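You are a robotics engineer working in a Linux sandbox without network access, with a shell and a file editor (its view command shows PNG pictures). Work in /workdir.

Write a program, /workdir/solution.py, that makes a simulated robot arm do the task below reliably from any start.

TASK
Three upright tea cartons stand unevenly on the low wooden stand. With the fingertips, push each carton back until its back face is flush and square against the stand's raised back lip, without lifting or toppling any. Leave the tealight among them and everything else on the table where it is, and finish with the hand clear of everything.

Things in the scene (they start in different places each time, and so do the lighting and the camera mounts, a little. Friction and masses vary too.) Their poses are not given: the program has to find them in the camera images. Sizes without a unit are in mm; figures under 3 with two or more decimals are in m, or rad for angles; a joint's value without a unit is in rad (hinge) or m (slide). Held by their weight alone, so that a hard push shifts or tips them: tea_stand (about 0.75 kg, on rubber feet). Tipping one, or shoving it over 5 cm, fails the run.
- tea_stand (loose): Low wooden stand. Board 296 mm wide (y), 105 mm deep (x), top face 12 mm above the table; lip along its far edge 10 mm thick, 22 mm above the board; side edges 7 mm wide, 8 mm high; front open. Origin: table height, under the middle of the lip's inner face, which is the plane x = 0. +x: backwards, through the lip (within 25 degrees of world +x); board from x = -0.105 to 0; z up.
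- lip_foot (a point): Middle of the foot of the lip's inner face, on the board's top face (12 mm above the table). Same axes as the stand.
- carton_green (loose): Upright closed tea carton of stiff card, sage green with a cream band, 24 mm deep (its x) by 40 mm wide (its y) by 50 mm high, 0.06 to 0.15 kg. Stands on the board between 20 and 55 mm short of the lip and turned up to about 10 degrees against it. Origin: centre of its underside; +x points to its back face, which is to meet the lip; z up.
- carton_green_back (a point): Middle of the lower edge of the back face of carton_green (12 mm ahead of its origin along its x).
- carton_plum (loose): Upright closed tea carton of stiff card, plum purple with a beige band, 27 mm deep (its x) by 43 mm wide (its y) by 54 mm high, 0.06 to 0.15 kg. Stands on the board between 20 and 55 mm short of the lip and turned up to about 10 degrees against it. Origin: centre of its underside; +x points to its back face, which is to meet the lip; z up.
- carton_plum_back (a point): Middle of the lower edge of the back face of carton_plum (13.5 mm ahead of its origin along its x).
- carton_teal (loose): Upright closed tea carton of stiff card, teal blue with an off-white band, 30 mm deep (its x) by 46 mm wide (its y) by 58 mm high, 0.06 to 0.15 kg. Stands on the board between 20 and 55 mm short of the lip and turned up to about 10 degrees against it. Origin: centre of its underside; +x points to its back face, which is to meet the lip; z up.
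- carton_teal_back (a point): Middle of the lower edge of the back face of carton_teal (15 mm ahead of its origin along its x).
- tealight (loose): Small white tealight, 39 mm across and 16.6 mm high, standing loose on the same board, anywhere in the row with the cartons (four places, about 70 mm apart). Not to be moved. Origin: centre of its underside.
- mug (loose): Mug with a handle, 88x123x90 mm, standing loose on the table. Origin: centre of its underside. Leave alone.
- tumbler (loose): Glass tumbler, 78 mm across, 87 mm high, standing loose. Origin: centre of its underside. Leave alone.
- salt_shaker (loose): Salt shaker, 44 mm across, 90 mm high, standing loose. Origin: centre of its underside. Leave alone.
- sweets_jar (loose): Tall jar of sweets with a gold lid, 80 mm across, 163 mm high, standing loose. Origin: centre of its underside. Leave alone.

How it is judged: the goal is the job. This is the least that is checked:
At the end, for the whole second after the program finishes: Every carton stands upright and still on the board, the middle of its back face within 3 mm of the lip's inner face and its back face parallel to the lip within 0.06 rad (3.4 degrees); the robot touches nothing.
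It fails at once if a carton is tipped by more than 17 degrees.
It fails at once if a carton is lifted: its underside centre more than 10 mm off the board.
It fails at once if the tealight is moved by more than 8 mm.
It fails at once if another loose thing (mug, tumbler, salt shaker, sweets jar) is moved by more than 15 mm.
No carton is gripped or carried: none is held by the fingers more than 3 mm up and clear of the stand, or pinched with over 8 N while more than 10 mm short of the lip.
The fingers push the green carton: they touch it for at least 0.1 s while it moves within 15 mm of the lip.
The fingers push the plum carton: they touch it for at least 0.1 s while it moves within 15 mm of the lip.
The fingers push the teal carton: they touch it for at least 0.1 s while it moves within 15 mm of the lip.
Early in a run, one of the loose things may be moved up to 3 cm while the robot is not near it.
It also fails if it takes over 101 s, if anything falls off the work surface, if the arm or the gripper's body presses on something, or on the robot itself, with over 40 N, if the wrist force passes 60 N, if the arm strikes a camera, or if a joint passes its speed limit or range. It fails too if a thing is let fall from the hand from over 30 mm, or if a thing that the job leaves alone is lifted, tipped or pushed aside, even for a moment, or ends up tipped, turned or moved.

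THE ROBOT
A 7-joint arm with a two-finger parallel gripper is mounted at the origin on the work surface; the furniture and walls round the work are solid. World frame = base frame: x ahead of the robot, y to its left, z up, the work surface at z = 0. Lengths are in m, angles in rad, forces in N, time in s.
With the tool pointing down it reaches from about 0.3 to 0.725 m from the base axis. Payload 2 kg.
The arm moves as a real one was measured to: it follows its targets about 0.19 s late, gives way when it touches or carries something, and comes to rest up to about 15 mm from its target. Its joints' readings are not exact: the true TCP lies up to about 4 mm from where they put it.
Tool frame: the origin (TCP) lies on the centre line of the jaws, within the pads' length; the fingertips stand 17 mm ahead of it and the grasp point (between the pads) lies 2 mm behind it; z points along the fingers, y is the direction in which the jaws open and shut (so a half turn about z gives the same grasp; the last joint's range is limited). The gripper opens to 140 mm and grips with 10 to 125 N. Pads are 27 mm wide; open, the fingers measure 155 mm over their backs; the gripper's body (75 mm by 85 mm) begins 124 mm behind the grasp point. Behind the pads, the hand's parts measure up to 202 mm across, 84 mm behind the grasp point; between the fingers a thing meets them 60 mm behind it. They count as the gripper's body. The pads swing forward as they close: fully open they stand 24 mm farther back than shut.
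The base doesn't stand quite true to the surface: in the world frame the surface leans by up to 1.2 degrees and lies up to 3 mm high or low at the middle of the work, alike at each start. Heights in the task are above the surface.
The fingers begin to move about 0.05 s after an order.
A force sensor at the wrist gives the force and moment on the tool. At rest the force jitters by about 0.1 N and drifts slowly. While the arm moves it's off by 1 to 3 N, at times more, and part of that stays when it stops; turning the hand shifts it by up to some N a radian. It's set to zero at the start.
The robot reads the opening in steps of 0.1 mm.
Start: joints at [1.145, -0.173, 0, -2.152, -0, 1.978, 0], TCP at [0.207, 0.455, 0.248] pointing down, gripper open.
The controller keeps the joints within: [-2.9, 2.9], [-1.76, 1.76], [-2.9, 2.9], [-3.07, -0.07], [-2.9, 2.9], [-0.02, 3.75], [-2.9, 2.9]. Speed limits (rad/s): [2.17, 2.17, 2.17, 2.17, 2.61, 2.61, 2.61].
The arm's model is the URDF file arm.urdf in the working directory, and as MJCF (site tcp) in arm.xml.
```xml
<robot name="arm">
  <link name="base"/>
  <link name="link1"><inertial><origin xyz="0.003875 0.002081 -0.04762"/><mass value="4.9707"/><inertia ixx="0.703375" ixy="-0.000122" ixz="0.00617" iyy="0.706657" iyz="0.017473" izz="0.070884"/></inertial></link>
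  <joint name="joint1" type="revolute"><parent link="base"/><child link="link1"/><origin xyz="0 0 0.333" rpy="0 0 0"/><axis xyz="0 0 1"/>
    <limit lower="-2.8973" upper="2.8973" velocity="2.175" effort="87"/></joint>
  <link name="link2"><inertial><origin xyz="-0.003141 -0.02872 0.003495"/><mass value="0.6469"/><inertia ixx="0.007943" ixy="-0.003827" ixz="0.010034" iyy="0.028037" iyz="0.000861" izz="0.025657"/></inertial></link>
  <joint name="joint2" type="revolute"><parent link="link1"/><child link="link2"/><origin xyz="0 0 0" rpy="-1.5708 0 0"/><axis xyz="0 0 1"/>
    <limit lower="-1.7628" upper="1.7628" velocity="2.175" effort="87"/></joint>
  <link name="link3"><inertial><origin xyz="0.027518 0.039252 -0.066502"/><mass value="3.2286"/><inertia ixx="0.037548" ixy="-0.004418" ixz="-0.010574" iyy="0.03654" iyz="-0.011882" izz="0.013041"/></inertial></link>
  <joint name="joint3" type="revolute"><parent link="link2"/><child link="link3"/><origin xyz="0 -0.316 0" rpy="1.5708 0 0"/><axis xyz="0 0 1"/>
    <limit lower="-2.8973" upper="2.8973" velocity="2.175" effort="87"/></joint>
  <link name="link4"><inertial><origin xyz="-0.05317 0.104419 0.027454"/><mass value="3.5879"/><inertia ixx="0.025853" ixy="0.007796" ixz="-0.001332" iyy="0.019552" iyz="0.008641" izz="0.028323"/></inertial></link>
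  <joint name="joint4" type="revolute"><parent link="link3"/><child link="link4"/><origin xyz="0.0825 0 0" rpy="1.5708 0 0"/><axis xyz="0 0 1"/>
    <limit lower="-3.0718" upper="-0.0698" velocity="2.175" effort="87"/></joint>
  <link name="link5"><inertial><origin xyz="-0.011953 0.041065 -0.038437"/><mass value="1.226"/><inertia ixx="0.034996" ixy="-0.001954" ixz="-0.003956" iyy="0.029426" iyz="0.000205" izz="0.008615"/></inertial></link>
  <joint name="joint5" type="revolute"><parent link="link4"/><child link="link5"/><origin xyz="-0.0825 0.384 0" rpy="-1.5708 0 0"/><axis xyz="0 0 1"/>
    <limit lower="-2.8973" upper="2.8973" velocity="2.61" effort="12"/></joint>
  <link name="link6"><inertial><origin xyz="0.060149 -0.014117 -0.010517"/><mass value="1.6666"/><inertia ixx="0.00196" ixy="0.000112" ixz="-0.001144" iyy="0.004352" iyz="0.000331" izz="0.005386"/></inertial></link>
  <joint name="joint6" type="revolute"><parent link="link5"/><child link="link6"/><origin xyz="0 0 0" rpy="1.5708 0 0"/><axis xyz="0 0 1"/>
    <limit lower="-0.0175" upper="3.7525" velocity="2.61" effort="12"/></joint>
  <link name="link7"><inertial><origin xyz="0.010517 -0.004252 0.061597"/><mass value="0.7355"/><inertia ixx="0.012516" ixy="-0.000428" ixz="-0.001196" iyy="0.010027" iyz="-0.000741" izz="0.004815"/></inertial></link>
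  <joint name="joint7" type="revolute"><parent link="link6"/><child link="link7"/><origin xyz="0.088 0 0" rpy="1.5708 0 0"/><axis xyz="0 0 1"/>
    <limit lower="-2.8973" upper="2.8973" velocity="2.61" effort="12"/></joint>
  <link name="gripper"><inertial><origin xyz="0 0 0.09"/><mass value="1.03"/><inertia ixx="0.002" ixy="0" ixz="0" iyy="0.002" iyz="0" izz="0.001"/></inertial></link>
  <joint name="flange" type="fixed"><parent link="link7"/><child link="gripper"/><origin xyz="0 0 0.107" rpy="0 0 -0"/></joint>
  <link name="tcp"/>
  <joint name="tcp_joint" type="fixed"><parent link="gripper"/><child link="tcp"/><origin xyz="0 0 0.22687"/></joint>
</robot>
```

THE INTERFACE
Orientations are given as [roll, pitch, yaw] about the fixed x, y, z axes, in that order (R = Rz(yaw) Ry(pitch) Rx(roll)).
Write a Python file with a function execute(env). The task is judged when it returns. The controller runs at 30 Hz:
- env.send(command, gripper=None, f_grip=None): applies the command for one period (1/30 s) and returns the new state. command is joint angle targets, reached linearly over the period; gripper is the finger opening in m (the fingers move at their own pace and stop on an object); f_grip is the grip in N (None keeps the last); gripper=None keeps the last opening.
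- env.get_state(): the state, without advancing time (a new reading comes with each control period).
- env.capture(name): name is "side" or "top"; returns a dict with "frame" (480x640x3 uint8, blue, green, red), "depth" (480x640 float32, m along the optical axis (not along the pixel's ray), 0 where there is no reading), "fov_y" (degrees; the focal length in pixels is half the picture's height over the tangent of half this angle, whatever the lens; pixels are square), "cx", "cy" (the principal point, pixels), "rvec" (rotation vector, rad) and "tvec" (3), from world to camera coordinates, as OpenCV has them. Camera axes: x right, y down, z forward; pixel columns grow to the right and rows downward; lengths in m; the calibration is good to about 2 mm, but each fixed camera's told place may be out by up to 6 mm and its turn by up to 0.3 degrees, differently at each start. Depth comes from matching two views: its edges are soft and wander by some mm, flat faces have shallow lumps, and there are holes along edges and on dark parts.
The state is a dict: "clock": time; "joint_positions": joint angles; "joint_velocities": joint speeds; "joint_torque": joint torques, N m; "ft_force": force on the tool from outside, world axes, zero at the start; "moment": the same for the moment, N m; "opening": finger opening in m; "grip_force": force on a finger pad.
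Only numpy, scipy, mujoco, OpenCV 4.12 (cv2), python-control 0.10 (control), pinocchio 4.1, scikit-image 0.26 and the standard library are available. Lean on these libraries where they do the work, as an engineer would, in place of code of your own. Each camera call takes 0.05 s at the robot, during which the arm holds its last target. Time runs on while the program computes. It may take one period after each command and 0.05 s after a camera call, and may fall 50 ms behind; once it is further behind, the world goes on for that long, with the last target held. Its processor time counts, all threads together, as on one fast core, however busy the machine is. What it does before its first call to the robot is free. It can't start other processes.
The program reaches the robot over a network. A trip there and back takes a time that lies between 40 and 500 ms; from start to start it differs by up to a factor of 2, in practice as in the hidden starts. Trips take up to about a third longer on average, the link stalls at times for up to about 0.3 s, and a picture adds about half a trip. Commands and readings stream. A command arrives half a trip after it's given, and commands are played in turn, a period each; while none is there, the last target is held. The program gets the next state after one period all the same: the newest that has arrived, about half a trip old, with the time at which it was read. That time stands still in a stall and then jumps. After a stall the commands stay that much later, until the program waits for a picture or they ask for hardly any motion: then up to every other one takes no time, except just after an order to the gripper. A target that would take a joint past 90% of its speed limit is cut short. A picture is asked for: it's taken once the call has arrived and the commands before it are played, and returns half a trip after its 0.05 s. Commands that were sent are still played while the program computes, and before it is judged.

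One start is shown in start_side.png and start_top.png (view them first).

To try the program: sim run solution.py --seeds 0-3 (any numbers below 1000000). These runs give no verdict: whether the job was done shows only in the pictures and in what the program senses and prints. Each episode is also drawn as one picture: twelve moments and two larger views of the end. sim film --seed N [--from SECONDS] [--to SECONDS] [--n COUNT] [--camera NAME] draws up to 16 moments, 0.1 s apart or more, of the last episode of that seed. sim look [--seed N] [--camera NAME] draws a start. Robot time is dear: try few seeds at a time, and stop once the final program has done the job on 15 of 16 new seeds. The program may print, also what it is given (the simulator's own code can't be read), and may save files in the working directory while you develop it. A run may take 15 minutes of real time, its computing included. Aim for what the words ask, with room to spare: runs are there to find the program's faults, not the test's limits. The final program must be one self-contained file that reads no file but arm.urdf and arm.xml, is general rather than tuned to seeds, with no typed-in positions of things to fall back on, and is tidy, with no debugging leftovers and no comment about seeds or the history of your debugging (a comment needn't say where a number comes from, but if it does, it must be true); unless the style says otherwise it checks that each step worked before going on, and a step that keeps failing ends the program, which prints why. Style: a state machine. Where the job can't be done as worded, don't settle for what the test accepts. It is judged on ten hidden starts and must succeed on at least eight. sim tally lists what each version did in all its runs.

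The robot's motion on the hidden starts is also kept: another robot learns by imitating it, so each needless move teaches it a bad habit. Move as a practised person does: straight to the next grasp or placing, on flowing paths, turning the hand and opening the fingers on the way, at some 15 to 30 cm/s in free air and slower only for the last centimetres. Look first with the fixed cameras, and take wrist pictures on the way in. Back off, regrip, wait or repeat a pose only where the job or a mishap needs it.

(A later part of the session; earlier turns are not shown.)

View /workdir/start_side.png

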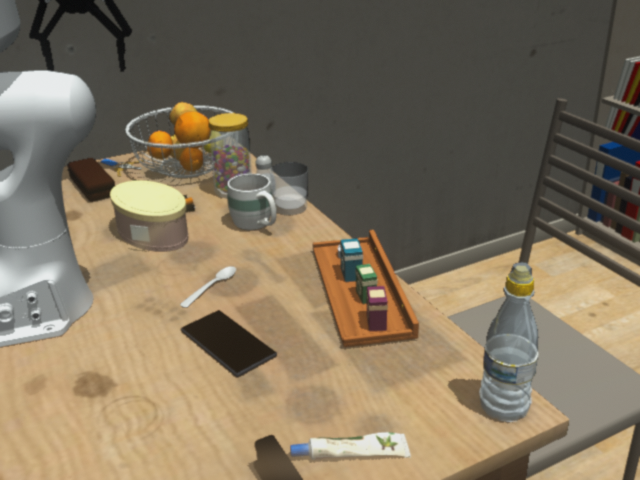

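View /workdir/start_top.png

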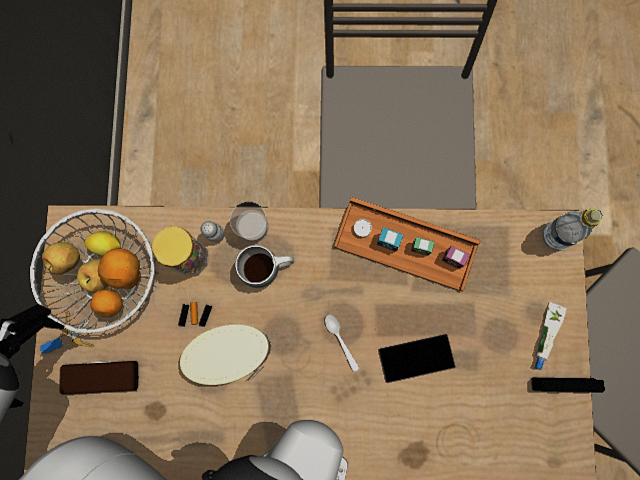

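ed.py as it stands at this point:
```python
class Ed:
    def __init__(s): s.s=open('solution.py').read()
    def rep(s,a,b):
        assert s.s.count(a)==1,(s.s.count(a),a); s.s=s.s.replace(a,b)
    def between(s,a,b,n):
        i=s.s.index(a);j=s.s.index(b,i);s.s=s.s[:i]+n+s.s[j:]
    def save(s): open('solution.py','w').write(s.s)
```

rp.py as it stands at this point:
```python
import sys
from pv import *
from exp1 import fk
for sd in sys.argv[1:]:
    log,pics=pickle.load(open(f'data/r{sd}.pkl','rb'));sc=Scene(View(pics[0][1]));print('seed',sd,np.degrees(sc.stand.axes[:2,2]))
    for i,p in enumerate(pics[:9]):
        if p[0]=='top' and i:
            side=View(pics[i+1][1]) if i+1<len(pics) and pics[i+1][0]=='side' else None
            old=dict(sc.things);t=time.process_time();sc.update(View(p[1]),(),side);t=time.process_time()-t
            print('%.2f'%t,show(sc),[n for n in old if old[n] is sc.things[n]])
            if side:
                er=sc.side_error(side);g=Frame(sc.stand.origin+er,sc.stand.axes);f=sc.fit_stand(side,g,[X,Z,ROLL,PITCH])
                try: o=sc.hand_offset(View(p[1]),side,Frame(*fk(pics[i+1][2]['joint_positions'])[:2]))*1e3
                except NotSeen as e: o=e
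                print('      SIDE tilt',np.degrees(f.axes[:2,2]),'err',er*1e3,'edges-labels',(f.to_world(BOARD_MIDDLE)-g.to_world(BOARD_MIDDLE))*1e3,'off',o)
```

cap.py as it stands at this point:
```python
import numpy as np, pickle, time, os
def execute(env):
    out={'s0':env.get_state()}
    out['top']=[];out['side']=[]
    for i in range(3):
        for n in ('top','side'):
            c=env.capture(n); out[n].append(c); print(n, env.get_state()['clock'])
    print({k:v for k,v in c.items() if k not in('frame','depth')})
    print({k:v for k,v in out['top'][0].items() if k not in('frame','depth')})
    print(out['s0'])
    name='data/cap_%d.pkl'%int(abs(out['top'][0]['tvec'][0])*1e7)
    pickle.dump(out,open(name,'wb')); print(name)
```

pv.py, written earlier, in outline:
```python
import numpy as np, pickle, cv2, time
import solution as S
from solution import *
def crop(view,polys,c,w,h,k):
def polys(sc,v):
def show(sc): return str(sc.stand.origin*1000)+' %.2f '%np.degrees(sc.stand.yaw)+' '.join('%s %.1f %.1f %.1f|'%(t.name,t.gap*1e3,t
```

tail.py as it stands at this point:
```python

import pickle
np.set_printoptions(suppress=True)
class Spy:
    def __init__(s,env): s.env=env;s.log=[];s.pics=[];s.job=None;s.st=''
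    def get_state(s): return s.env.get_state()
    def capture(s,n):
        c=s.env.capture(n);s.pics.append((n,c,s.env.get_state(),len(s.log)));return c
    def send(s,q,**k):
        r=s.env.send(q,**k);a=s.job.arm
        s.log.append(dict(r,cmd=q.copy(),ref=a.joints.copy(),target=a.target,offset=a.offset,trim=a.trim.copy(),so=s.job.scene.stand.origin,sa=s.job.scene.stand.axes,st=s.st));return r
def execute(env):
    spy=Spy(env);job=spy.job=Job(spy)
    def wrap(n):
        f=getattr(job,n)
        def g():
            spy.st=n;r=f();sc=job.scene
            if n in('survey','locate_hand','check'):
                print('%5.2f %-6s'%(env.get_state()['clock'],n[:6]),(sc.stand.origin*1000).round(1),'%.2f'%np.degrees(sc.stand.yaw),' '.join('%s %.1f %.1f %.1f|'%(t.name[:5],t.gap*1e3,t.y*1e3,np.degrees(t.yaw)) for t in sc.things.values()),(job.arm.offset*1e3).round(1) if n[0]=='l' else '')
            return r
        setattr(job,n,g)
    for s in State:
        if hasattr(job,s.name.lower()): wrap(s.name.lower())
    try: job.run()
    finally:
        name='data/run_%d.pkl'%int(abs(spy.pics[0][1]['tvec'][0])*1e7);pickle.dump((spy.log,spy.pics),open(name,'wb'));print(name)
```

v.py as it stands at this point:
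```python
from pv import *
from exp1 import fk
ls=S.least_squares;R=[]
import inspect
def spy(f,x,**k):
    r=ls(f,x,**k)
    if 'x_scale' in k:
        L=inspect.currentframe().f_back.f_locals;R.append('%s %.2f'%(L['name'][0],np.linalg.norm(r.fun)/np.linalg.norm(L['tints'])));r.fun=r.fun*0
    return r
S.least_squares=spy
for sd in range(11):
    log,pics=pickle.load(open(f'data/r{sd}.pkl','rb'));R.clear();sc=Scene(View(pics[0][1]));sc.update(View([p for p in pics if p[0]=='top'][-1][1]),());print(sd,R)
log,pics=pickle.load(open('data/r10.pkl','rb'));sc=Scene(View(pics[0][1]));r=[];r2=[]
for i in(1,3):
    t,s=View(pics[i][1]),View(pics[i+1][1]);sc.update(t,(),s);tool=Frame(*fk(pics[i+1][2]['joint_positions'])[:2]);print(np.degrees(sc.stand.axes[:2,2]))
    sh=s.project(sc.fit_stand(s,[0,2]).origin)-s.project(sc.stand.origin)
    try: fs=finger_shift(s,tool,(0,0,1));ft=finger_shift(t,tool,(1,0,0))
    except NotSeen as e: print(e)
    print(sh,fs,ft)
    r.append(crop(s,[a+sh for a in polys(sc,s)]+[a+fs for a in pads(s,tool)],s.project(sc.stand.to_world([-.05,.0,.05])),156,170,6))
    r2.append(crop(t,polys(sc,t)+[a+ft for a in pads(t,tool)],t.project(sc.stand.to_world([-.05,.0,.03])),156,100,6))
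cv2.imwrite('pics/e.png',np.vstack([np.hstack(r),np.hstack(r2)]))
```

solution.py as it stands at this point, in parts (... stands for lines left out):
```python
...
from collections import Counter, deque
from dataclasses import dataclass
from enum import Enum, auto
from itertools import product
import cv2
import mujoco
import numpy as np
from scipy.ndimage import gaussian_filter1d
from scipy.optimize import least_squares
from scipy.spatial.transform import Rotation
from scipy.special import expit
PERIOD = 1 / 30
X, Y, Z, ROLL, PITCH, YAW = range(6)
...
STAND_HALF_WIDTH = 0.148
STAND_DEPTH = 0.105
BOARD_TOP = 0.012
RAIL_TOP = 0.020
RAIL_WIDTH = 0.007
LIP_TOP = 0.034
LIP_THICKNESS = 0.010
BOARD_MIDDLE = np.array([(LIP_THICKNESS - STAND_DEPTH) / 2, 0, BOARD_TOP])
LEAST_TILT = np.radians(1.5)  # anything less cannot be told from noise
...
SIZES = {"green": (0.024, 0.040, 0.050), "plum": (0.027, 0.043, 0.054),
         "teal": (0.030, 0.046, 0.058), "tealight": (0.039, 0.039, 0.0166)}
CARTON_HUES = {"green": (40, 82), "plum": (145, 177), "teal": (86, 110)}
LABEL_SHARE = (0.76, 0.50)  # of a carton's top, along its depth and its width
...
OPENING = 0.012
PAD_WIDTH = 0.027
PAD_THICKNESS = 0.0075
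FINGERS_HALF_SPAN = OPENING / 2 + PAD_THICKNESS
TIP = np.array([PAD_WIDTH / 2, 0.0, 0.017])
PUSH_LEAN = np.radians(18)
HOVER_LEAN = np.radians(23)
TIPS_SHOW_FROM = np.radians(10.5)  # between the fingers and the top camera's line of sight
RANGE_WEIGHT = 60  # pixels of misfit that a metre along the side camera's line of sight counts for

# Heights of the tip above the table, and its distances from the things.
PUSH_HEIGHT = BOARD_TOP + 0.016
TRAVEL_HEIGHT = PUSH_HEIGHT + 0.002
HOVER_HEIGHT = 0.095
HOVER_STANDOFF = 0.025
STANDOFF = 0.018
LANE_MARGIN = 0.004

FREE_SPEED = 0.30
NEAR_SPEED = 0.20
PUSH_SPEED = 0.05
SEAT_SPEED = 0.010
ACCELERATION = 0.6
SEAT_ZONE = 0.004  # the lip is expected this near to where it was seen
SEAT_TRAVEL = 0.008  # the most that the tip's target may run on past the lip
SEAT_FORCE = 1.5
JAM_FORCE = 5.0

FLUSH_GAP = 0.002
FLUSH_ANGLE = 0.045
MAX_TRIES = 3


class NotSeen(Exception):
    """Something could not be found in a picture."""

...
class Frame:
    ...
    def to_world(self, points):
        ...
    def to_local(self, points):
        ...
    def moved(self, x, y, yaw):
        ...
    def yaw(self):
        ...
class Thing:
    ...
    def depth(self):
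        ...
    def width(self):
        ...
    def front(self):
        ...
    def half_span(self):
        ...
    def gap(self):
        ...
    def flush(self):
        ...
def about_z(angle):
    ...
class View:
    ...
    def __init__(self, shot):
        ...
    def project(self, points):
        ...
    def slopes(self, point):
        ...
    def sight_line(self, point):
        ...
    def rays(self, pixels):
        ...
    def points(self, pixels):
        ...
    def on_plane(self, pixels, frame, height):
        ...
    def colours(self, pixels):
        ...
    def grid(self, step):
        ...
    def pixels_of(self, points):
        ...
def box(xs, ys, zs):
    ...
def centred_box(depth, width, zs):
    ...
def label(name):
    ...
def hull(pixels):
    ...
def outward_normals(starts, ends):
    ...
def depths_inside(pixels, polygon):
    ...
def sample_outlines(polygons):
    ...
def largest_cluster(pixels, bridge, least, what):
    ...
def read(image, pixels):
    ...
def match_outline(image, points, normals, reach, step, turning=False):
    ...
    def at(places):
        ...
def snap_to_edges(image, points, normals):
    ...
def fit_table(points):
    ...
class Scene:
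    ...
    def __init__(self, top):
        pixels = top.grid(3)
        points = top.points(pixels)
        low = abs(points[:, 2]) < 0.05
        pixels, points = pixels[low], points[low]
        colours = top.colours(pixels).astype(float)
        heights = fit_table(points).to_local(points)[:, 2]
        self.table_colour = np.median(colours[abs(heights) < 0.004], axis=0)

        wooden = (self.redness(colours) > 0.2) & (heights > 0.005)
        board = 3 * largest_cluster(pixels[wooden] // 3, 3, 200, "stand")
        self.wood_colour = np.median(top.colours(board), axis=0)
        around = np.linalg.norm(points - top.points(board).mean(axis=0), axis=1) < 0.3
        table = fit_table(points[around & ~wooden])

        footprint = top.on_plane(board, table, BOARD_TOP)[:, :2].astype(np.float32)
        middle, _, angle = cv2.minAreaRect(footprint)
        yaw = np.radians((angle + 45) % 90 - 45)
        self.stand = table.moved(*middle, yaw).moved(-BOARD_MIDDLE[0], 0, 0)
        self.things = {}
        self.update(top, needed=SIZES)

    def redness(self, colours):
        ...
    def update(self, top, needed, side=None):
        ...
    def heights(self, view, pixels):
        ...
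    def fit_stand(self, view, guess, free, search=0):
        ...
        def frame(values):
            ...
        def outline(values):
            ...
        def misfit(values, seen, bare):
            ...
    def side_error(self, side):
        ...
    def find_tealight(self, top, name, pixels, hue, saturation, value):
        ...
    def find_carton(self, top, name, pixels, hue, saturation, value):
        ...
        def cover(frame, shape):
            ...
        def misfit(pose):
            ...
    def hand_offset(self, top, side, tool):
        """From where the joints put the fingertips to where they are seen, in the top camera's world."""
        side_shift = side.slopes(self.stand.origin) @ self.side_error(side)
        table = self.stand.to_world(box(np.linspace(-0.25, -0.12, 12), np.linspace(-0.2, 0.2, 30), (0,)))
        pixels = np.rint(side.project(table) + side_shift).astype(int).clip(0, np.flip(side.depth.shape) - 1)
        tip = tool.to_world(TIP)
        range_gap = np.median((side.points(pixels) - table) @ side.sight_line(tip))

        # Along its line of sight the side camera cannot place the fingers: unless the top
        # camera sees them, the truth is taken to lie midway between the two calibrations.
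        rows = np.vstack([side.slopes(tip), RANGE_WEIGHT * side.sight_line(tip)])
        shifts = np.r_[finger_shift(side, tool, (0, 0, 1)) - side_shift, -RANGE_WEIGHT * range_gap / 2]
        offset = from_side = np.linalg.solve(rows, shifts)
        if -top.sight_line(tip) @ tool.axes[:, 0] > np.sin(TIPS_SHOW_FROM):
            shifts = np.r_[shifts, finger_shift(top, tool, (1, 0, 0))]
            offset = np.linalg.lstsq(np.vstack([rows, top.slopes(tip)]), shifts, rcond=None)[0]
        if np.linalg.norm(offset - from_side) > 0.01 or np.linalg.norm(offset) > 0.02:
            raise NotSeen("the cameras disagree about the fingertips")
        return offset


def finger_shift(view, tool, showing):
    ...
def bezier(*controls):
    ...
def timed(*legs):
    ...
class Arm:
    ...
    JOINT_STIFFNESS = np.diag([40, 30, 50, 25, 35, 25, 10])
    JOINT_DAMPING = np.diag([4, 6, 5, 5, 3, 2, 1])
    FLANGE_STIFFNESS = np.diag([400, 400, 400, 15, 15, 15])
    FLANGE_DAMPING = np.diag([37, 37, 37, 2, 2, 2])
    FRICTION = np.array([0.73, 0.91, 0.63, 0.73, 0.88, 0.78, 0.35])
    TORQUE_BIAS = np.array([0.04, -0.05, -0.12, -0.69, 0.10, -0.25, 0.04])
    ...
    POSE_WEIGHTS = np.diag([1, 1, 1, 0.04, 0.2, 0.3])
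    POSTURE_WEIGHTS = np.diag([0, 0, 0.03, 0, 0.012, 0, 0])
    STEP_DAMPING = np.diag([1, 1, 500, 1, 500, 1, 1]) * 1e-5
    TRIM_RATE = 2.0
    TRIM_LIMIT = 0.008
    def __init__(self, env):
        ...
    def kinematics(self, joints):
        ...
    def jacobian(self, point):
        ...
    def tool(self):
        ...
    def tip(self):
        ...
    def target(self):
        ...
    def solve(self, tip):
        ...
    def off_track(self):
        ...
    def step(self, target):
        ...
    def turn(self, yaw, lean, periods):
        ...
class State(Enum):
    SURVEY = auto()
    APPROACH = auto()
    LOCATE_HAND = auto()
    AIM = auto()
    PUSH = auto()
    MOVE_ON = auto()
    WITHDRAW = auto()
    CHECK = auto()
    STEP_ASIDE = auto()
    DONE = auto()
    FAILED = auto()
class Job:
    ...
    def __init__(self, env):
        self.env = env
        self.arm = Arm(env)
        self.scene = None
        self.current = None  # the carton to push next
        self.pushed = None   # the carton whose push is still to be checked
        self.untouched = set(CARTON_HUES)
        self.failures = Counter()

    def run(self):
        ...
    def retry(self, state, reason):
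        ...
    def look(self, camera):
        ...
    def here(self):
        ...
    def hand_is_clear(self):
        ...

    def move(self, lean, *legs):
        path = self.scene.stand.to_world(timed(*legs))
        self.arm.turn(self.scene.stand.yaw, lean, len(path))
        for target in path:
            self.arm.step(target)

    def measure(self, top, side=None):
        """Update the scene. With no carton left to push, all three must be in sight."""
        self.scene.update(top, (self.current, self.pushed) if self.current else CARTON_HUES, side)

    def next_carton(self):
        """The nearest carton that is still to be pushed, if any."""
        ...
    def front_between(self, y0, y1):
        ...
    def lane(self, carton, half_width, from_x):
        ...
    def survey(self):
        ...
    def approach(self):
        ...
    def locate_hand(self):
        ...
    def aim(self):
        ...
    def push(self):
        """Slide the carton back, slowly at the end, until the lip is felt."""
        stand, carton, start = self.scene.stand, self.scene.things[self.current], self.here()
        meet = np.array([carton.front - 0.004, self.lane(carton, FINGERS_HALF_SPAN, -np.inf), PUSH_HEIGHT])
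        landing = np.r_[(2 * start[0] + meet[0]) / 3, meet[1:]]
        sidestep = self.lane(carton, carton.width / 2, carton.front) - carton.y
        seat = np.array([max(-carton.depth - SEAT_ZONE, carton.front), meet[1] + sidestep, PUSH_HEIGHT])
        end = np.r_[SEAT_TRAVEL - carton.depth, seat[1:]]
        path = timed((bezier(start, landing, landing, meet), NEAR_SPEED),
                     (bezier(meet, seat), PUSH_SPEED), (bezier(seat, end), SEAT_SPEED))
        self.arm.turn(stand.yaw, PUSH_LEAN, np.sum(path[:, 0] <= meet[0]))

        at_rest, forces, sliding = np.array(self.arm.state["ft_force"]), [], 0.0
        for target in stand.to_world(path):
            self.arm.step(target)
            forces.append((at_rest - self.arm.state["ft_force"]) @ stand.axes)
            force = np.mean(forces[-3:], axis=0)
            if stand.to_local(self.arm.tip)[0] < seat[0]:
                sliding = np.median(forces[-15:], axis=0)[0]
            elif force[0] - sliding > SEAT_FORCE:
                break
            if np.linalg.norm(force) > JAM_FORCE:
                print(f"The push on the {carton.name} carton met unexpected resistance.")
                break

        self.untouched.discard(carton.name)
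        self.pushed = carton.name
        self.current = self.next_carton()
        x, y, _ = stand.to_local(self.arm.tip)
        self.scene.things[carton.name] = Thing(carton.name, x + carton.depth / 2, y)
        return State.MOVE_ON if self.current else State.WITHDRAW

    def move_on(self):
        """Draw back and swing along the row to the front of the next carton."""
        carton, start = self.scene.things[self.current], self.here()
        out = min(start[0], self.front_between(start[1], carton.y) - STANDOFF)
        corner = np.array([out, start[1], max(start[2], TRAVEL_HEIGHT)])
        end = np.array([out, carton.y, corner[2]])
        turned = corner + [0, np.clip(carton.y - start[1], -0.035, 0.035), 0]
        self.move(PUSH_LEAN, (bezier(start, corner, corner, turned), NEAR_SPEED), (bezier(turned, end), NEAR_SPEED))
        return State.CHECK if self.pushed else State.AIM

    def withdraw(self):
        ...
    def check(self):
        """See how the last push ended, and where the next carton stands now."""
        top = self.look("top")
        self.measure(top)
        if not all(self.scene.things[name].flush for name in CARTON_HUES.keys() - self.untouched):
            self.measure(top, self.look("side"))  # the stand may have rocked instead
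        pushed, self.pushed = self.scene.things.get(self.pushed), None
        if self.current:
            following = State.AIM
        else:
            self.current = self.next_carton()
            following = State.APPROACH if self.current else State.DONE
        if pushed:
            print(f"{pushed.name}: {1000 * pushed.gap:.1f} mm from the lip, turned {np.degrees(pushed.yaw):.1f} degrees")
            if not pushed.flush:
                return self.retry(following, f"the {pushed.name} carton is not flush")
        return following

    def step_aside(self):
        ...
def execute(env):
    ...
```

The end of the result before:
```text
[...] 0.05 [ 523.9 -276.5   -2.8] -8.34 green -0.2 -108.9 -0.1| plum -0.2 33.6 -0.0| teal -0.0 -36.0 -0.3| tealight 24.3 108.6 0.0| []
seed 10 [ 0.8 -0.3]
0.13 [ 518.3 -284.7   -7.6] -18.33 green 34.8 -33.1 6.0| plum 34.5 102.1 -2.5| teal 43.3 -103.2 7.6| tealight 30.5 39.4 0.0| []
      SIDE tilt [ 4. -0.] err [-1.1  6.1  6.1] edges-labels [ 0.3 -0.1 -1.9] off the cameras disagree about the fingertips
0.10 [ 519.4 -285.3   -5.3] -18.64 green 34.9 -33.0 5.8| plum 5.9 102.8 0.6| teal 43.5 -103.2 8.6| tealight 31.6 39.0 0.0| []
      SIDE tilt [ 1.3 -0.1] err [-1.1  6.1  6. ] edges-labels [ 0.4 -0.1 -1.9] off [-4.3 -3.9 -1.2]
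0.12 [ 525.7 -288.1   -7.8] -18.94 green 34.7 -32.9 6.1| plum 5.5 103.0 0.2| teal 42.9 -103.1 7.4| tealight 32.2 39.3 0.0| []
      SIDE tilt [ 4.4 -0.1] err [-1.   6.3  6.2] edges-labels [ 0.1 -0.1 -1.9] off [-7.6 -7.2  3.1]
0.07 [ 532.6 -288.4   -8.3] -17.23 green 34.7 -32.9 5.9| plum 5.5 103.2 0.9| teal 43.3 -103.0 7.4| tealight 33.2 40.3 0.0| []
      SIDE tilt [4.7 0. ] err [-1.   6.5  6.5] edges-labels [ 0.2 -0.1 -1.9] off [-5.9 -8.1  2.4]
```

```bash
cd /workdir; python - <<'E'
from ed import Ed
e=Ed()
e.rep("        table = fit_table(points[around","        self.table = fit_table(points[around")
e.rep("top.on_plane(board, table,","top.on_plane(board, self.table,")
e.rep("= table.moved(*middle","= self.table.moved(*middle")
e.rep("        table = self.stand.to_world(box(np.linspace","        beneath = self.table.moved(*self.table.to_local(self.stand.origin)[:2], self.stand.yaw)\n        table = beneath.to_world(box(np.linspace")
e.rep("offset - from_side) > 0.01 ","offset - from_side) > 0.013 ")
e.rep("TRAVEL_HEIGHT = PUSH_HEIGHT + 0.002\n","TRAVEL_RISE = 0.004\nSNAG_RISE = 0.003\n")
e.rep("FLUSH_GAP = 0.002\n","DOUBTFUL_GAP = 0.0012\nFLUSH_GAP = 0.002\n")
e.rep("max(start[2], TRAVEL_HEIGHT)","max(start[2], self.push_height + TRAVEL_RISE)")
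e.rep("-np.inf), PUSH_HEIGHT]","-np.inf), self.push_height]")
e.rep("sidestep, PUSH_HEIGHT]","sidestep, self.push_height]")
e.rep("        self.failures = Counter()\n","        self.push_height = PUSH_HEIGHT\n        self.failures = Counter()\n")
e.rep("if not all(self.scene.things[name].flush for name in","if any(abs(self.scene.things[name].gap) > DOUBTFUL_GAP for name in")
e.between("\n        at_rest, forces, sliding","    def move_on",'''        snagged = self.slide(path, lip_from=seat[X])

        self.untouched.discard(carton.name)
        self.pushed = carton.name
        self.current = self.next_carton()
        x, y, _ = stand.to_local(self.arm.tip)
        self.scene.things[carton.name] = Thing(carton.name, x + carton.depth / 2, y)
        following = State.MOVE_ON if self.current else State.WITHDRAW
        if snagged:
            self.push_height += SNAG_RISE
            return self.retry(following, "the fingers snagged short of the lip")
        return following

''')
e.rep("    def measure(self",'''    def slide(self, path, lip_from):
        """Follow a path until the lip is felt, at an x beyond `lip_from`. True if a snag ended it instead."""
        stand, at_rest = self.scene.stand, np.array(self.arm.state["ft_force"])
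        forces, sliding = [], 0.0
        for target in stand.to_world(path):
            self.arm.step(target)
            forces.append((at_rest - self.arm.state["ft_force"]) @ stand.axes)
            force = np.mean(forces[-3:], axis=0)
            if stand.to_local(self.arm.tip)[X] < lip_from:
                sliding = np.median(forces[-15:], axis=0)[X]
            elif force[X] - sliding > SEAT_FORCE:
                break
            if np.linalg.norm(force) > SNAG_FORCE:
                return True
        return False

    def measure(self''')
e.rep("JAM_FORCE = 5.0","SNAG_FORCE = 5.0")
e.rep("maxlen=16","maxlen=21")
e.save()
E
export OPENBLAS_NUM_THREADS=1; python rp.py 10 | grep SIDE
cat > cap.py <<'E'
import pickle
def execute(env):
    out={'top':env.capture('top'),'side':env.capture('side')}
    name='data/run_%d.pkl'%int(abs(out['top']['tvec'][0])*1e7)
    pickle.dump(out,open(name,'wb')); print(name)
E
sim run cap.py --seeds 11-30 > out.txt; awk '/^seed [0-9]+:/{s=$2;sub(":","",s)} /data\/run_/{system("mv "$1" data/c"s".pkl")}' out.txt
cat > cv.py <<'E'
from pv import *
A=[];B=[]
for sd in range(11,31):
    d=pickle.load(open(f'data/c{sd}.pkl','rb'));t,s=View(d['top']),View(d['side'])
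    try:
        sc=Scene(t);sc.update(t,SIZES,s);er=sc.side_error(s);g=Frame(sc.stand.origin+er,sc.stand.axes);f=sc.fit_stand(s,g,[X,Z,ROLL,PITCH])
    except NotSeen as e: print(sd,e);continue
    print(sd,np.degrees(f.axes[:2,2]),(f.to_world(BOARD_MIDDLE)-g.to_world(BOARD_MIDDLE))*1e3,show(sc))
    A.append(crop(t,polys(sc,t),t.project(sc.stand.to_world([-.045,0,.02])),190,110,2));sc.stand=g;B.append(crop(s,polys(sc,s),s.project(sc.stand.to_world([-.045,-.01,.025])),190,150,2))
while len(A)%5:A.append(A[0]*0);B.append(B[0]*0)
cv2.imwrite('pics/e.png',np.vstack([np.hstack(L[i:i+5]) for i in range(0,len(A),5) for L in(A,B)]))
E
python cv.py
```

View /workdir/pics/e.png

```text
      SIDE tilt [ 4. -0.] err [-1.1  6.1  6.1] edges-labels [ 0.3 -0.1 -1.9] off [-0.5  0.6 -4.6]
      SIDE tilt [ 1.3 -0.1] err [-1.1  6.1  6. ] edges-labels [ 0.4 -0.1 -1.9] off [-3.9 -3.3 -1.7]
      SIDE tilt [ 4.4 -0.1] err [-1.   6.3  6.2] edges-labels [ 0.1 -0.1 -1.9] off [-4.4 -2.  -1.7]
      SIDE tilt [4.7 0. ] err [-1.   6.5  6.5] edges-labels [ 0.2 -0.1 -1.9] off [-3.2 -3.6 -1.4]
11 [1.6 0.1] [ 0.3 -0.1 -1.3] [ 494.7 -255.3   -2.2] -20.09 green 32.6 -36.7 -6.4| plum 23.6 35.6 0.3| teal 43.2 108.4 4.8| tealight 26.4 -104.8 0.0|
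12 [0.9 0.1] [ 0.4 -0.1 -1.8] [ 503.8 -201.6    0.9] -17.97 green 37.6 -101.3 -6.4| plum 39.1 102.3 0.6| teal 23.6 37.8 -0.7| tealight 40.2 -36.9 0.0|
13 [ 0.5 -0.1] [ 0.3 -0.1 -1.7] [ 521.4 -214.5   -3.5] -16.49 green 26.3 39.0 -8.4| plum 35.0 -108.6 5.7| teal 45.0 -35.6 -1.9| tealight 40.9 109.2 0.0|
14 [0.2 0.1] [-0.6  0.1 -1. ] [ 514.9 -263.2    1.2] -6.65 green 33.0 -33.1 2.4| plum 42.4 -103.9 -7.8| teal 30.4 105.3 0.3| tealight 30.1 36.1 0.0|
15 [ 1.5 -0.2] [ 0.5 -0.2 -1.3] [ 512.1 -215.9    2.9] -19.79 green 34.8 101.6 -2.7| plum 38.1 -107.0 5.7| teal 32.4 -31.4 6.7| tealight 31.2 38.6 0.0|
16 [0.8 0.1] [ 0.2 -0.1 -1.3] [ 508.3 -267.5   -1.9] -15.02 green 32.7 -107.9 6.0| plum 32.0 101.3 3.4| teal 45.9 37.5 8.1| tealight 39.1 -32.9 0.0|
17 [0.9 0.2] [ 0.5 -0.1 -1.7] [ 510.  -288.     2.7] -14.74 green 47.4 -30.8 2.2| plum 42.3 103.5 1.8| teal 27.6 31.1 -8.1| tealight 28.0 -103.3 0.0|
18 [ 0.1 -0.3] [ 0.2 -0.1 -2. ] [ 510.1 -225.6  -11. ] -19.31 green 26.3 -32.0 1.0| plum 23.0 105.5 4.2| teal 28.0 -103.9 -8.2| tealight 30.4 32.2 0.0|
19 [ 0.3 -0.2] [ 0.2 -0.1 -1.9] [ 512.3 -200.6   -6.4] -19.51 green 41.8 106.7 0.8| plum 37.0 -105.8 -1.4| teal 36.5 -34.2 1.7| tealight 34.7 38.6 0.0|
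20 [1.9 0.4] [-0.2  0.  -1.8] [ 504.2 -266.5   -1.7] -12.17 green 42.2 -38.4 8.4| plum 27.1 -109.3 -3.7| teal 29.1 34.8 5.7| tealight 31.4 104.0 0.0|
21 [ 1.7 -0.1] [ 0.4 -0.1 -0.8] [ 518.5 -236.3   12.5] -19.18 green 24.0 -37.0 -6.8| plum 42.3 -107.0 2.5| teal 21.9 36.2 3.2| tealight 25.9 108.6 0.0|
22 [ 0.6 -0.1] [-0.2  0.  -2.2] [ 505.4 -290.6   -2.7] -10.34 green 38.2 109.1 6.1| plum 37.3 -108.9 -8.1| teal 34.7 -36.5 5.0| tealight 41.5 35.5 0.0|
23 [1.6 0.2] [-0.7  0.2 -0.4] [ 512.9 -242.     3.8] -19.00 green 47.8 -34.9 -5.0| plum 29.2 34.6 -2.4| teal 32.7 -102.6 -2.3| tealight 25.9 106.9 0.0|
24 [0.3 0.1] [ 1.2 -0.3 -1.6] [ 501.  -256.2   -0.6] -12.41 green 30.8 37.7 -7.2| plum 33.7 105.1 -1.6| teal 46.0 -106.0 1.7| tealight 18.7 -38.4 0.0|
25 cannot see the stand
26 [0.2 0.1] [-0.2  0.  -1.6] [ 502.7 -280.4   -3.7] -9.44 green 35.6 -102.3 -5.4| plum 23.3 -35.2 -2.6| teal 26.0 105.3 -4.4| tealight 28.6 32.6 0.0|
27 [ 1.  -0.2] [-0.  -0.  -1.1] [ 517.8 -277.3   -1.1] -15.26 green 27.3 -31.7 -5.2| plum 40.4 38.5 -5.5| teal 27.0 -107.0 -2.3| tealight 18.4 107.1 0.0|
28 [ 4.7 -0.3] [ 0.9 -0.3 -1. ] [ 515.5 -204.4   -0.2] -19.87 green 36.4 37.3 7.6| plum 44.0 -104.5 5.3| teal 46.0 103.2 -2.7| tealight 21.6 -38.3 0.0|
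29 [ 1.  -0.3] [-0.1  0.  -0.9] [ 498.8 -251.7   -4.7] -16.12 green 46.5 100.8 -2.3| plum 26.2 -105.9 2.0| teal 21.5 -32.1 -5.5| tealight 42.2 33.3 0.0|
30 [0.7 0.1] [ 0.  -0.  -3.1] [ 500.3 -266.7  -10.1] -11.06 green 39.5 35.7 -6.7| plum 24.7 -36.1 2.2| teal 31.0 -103.4 4.4| tealight 22.9 109.1 0.0|
```

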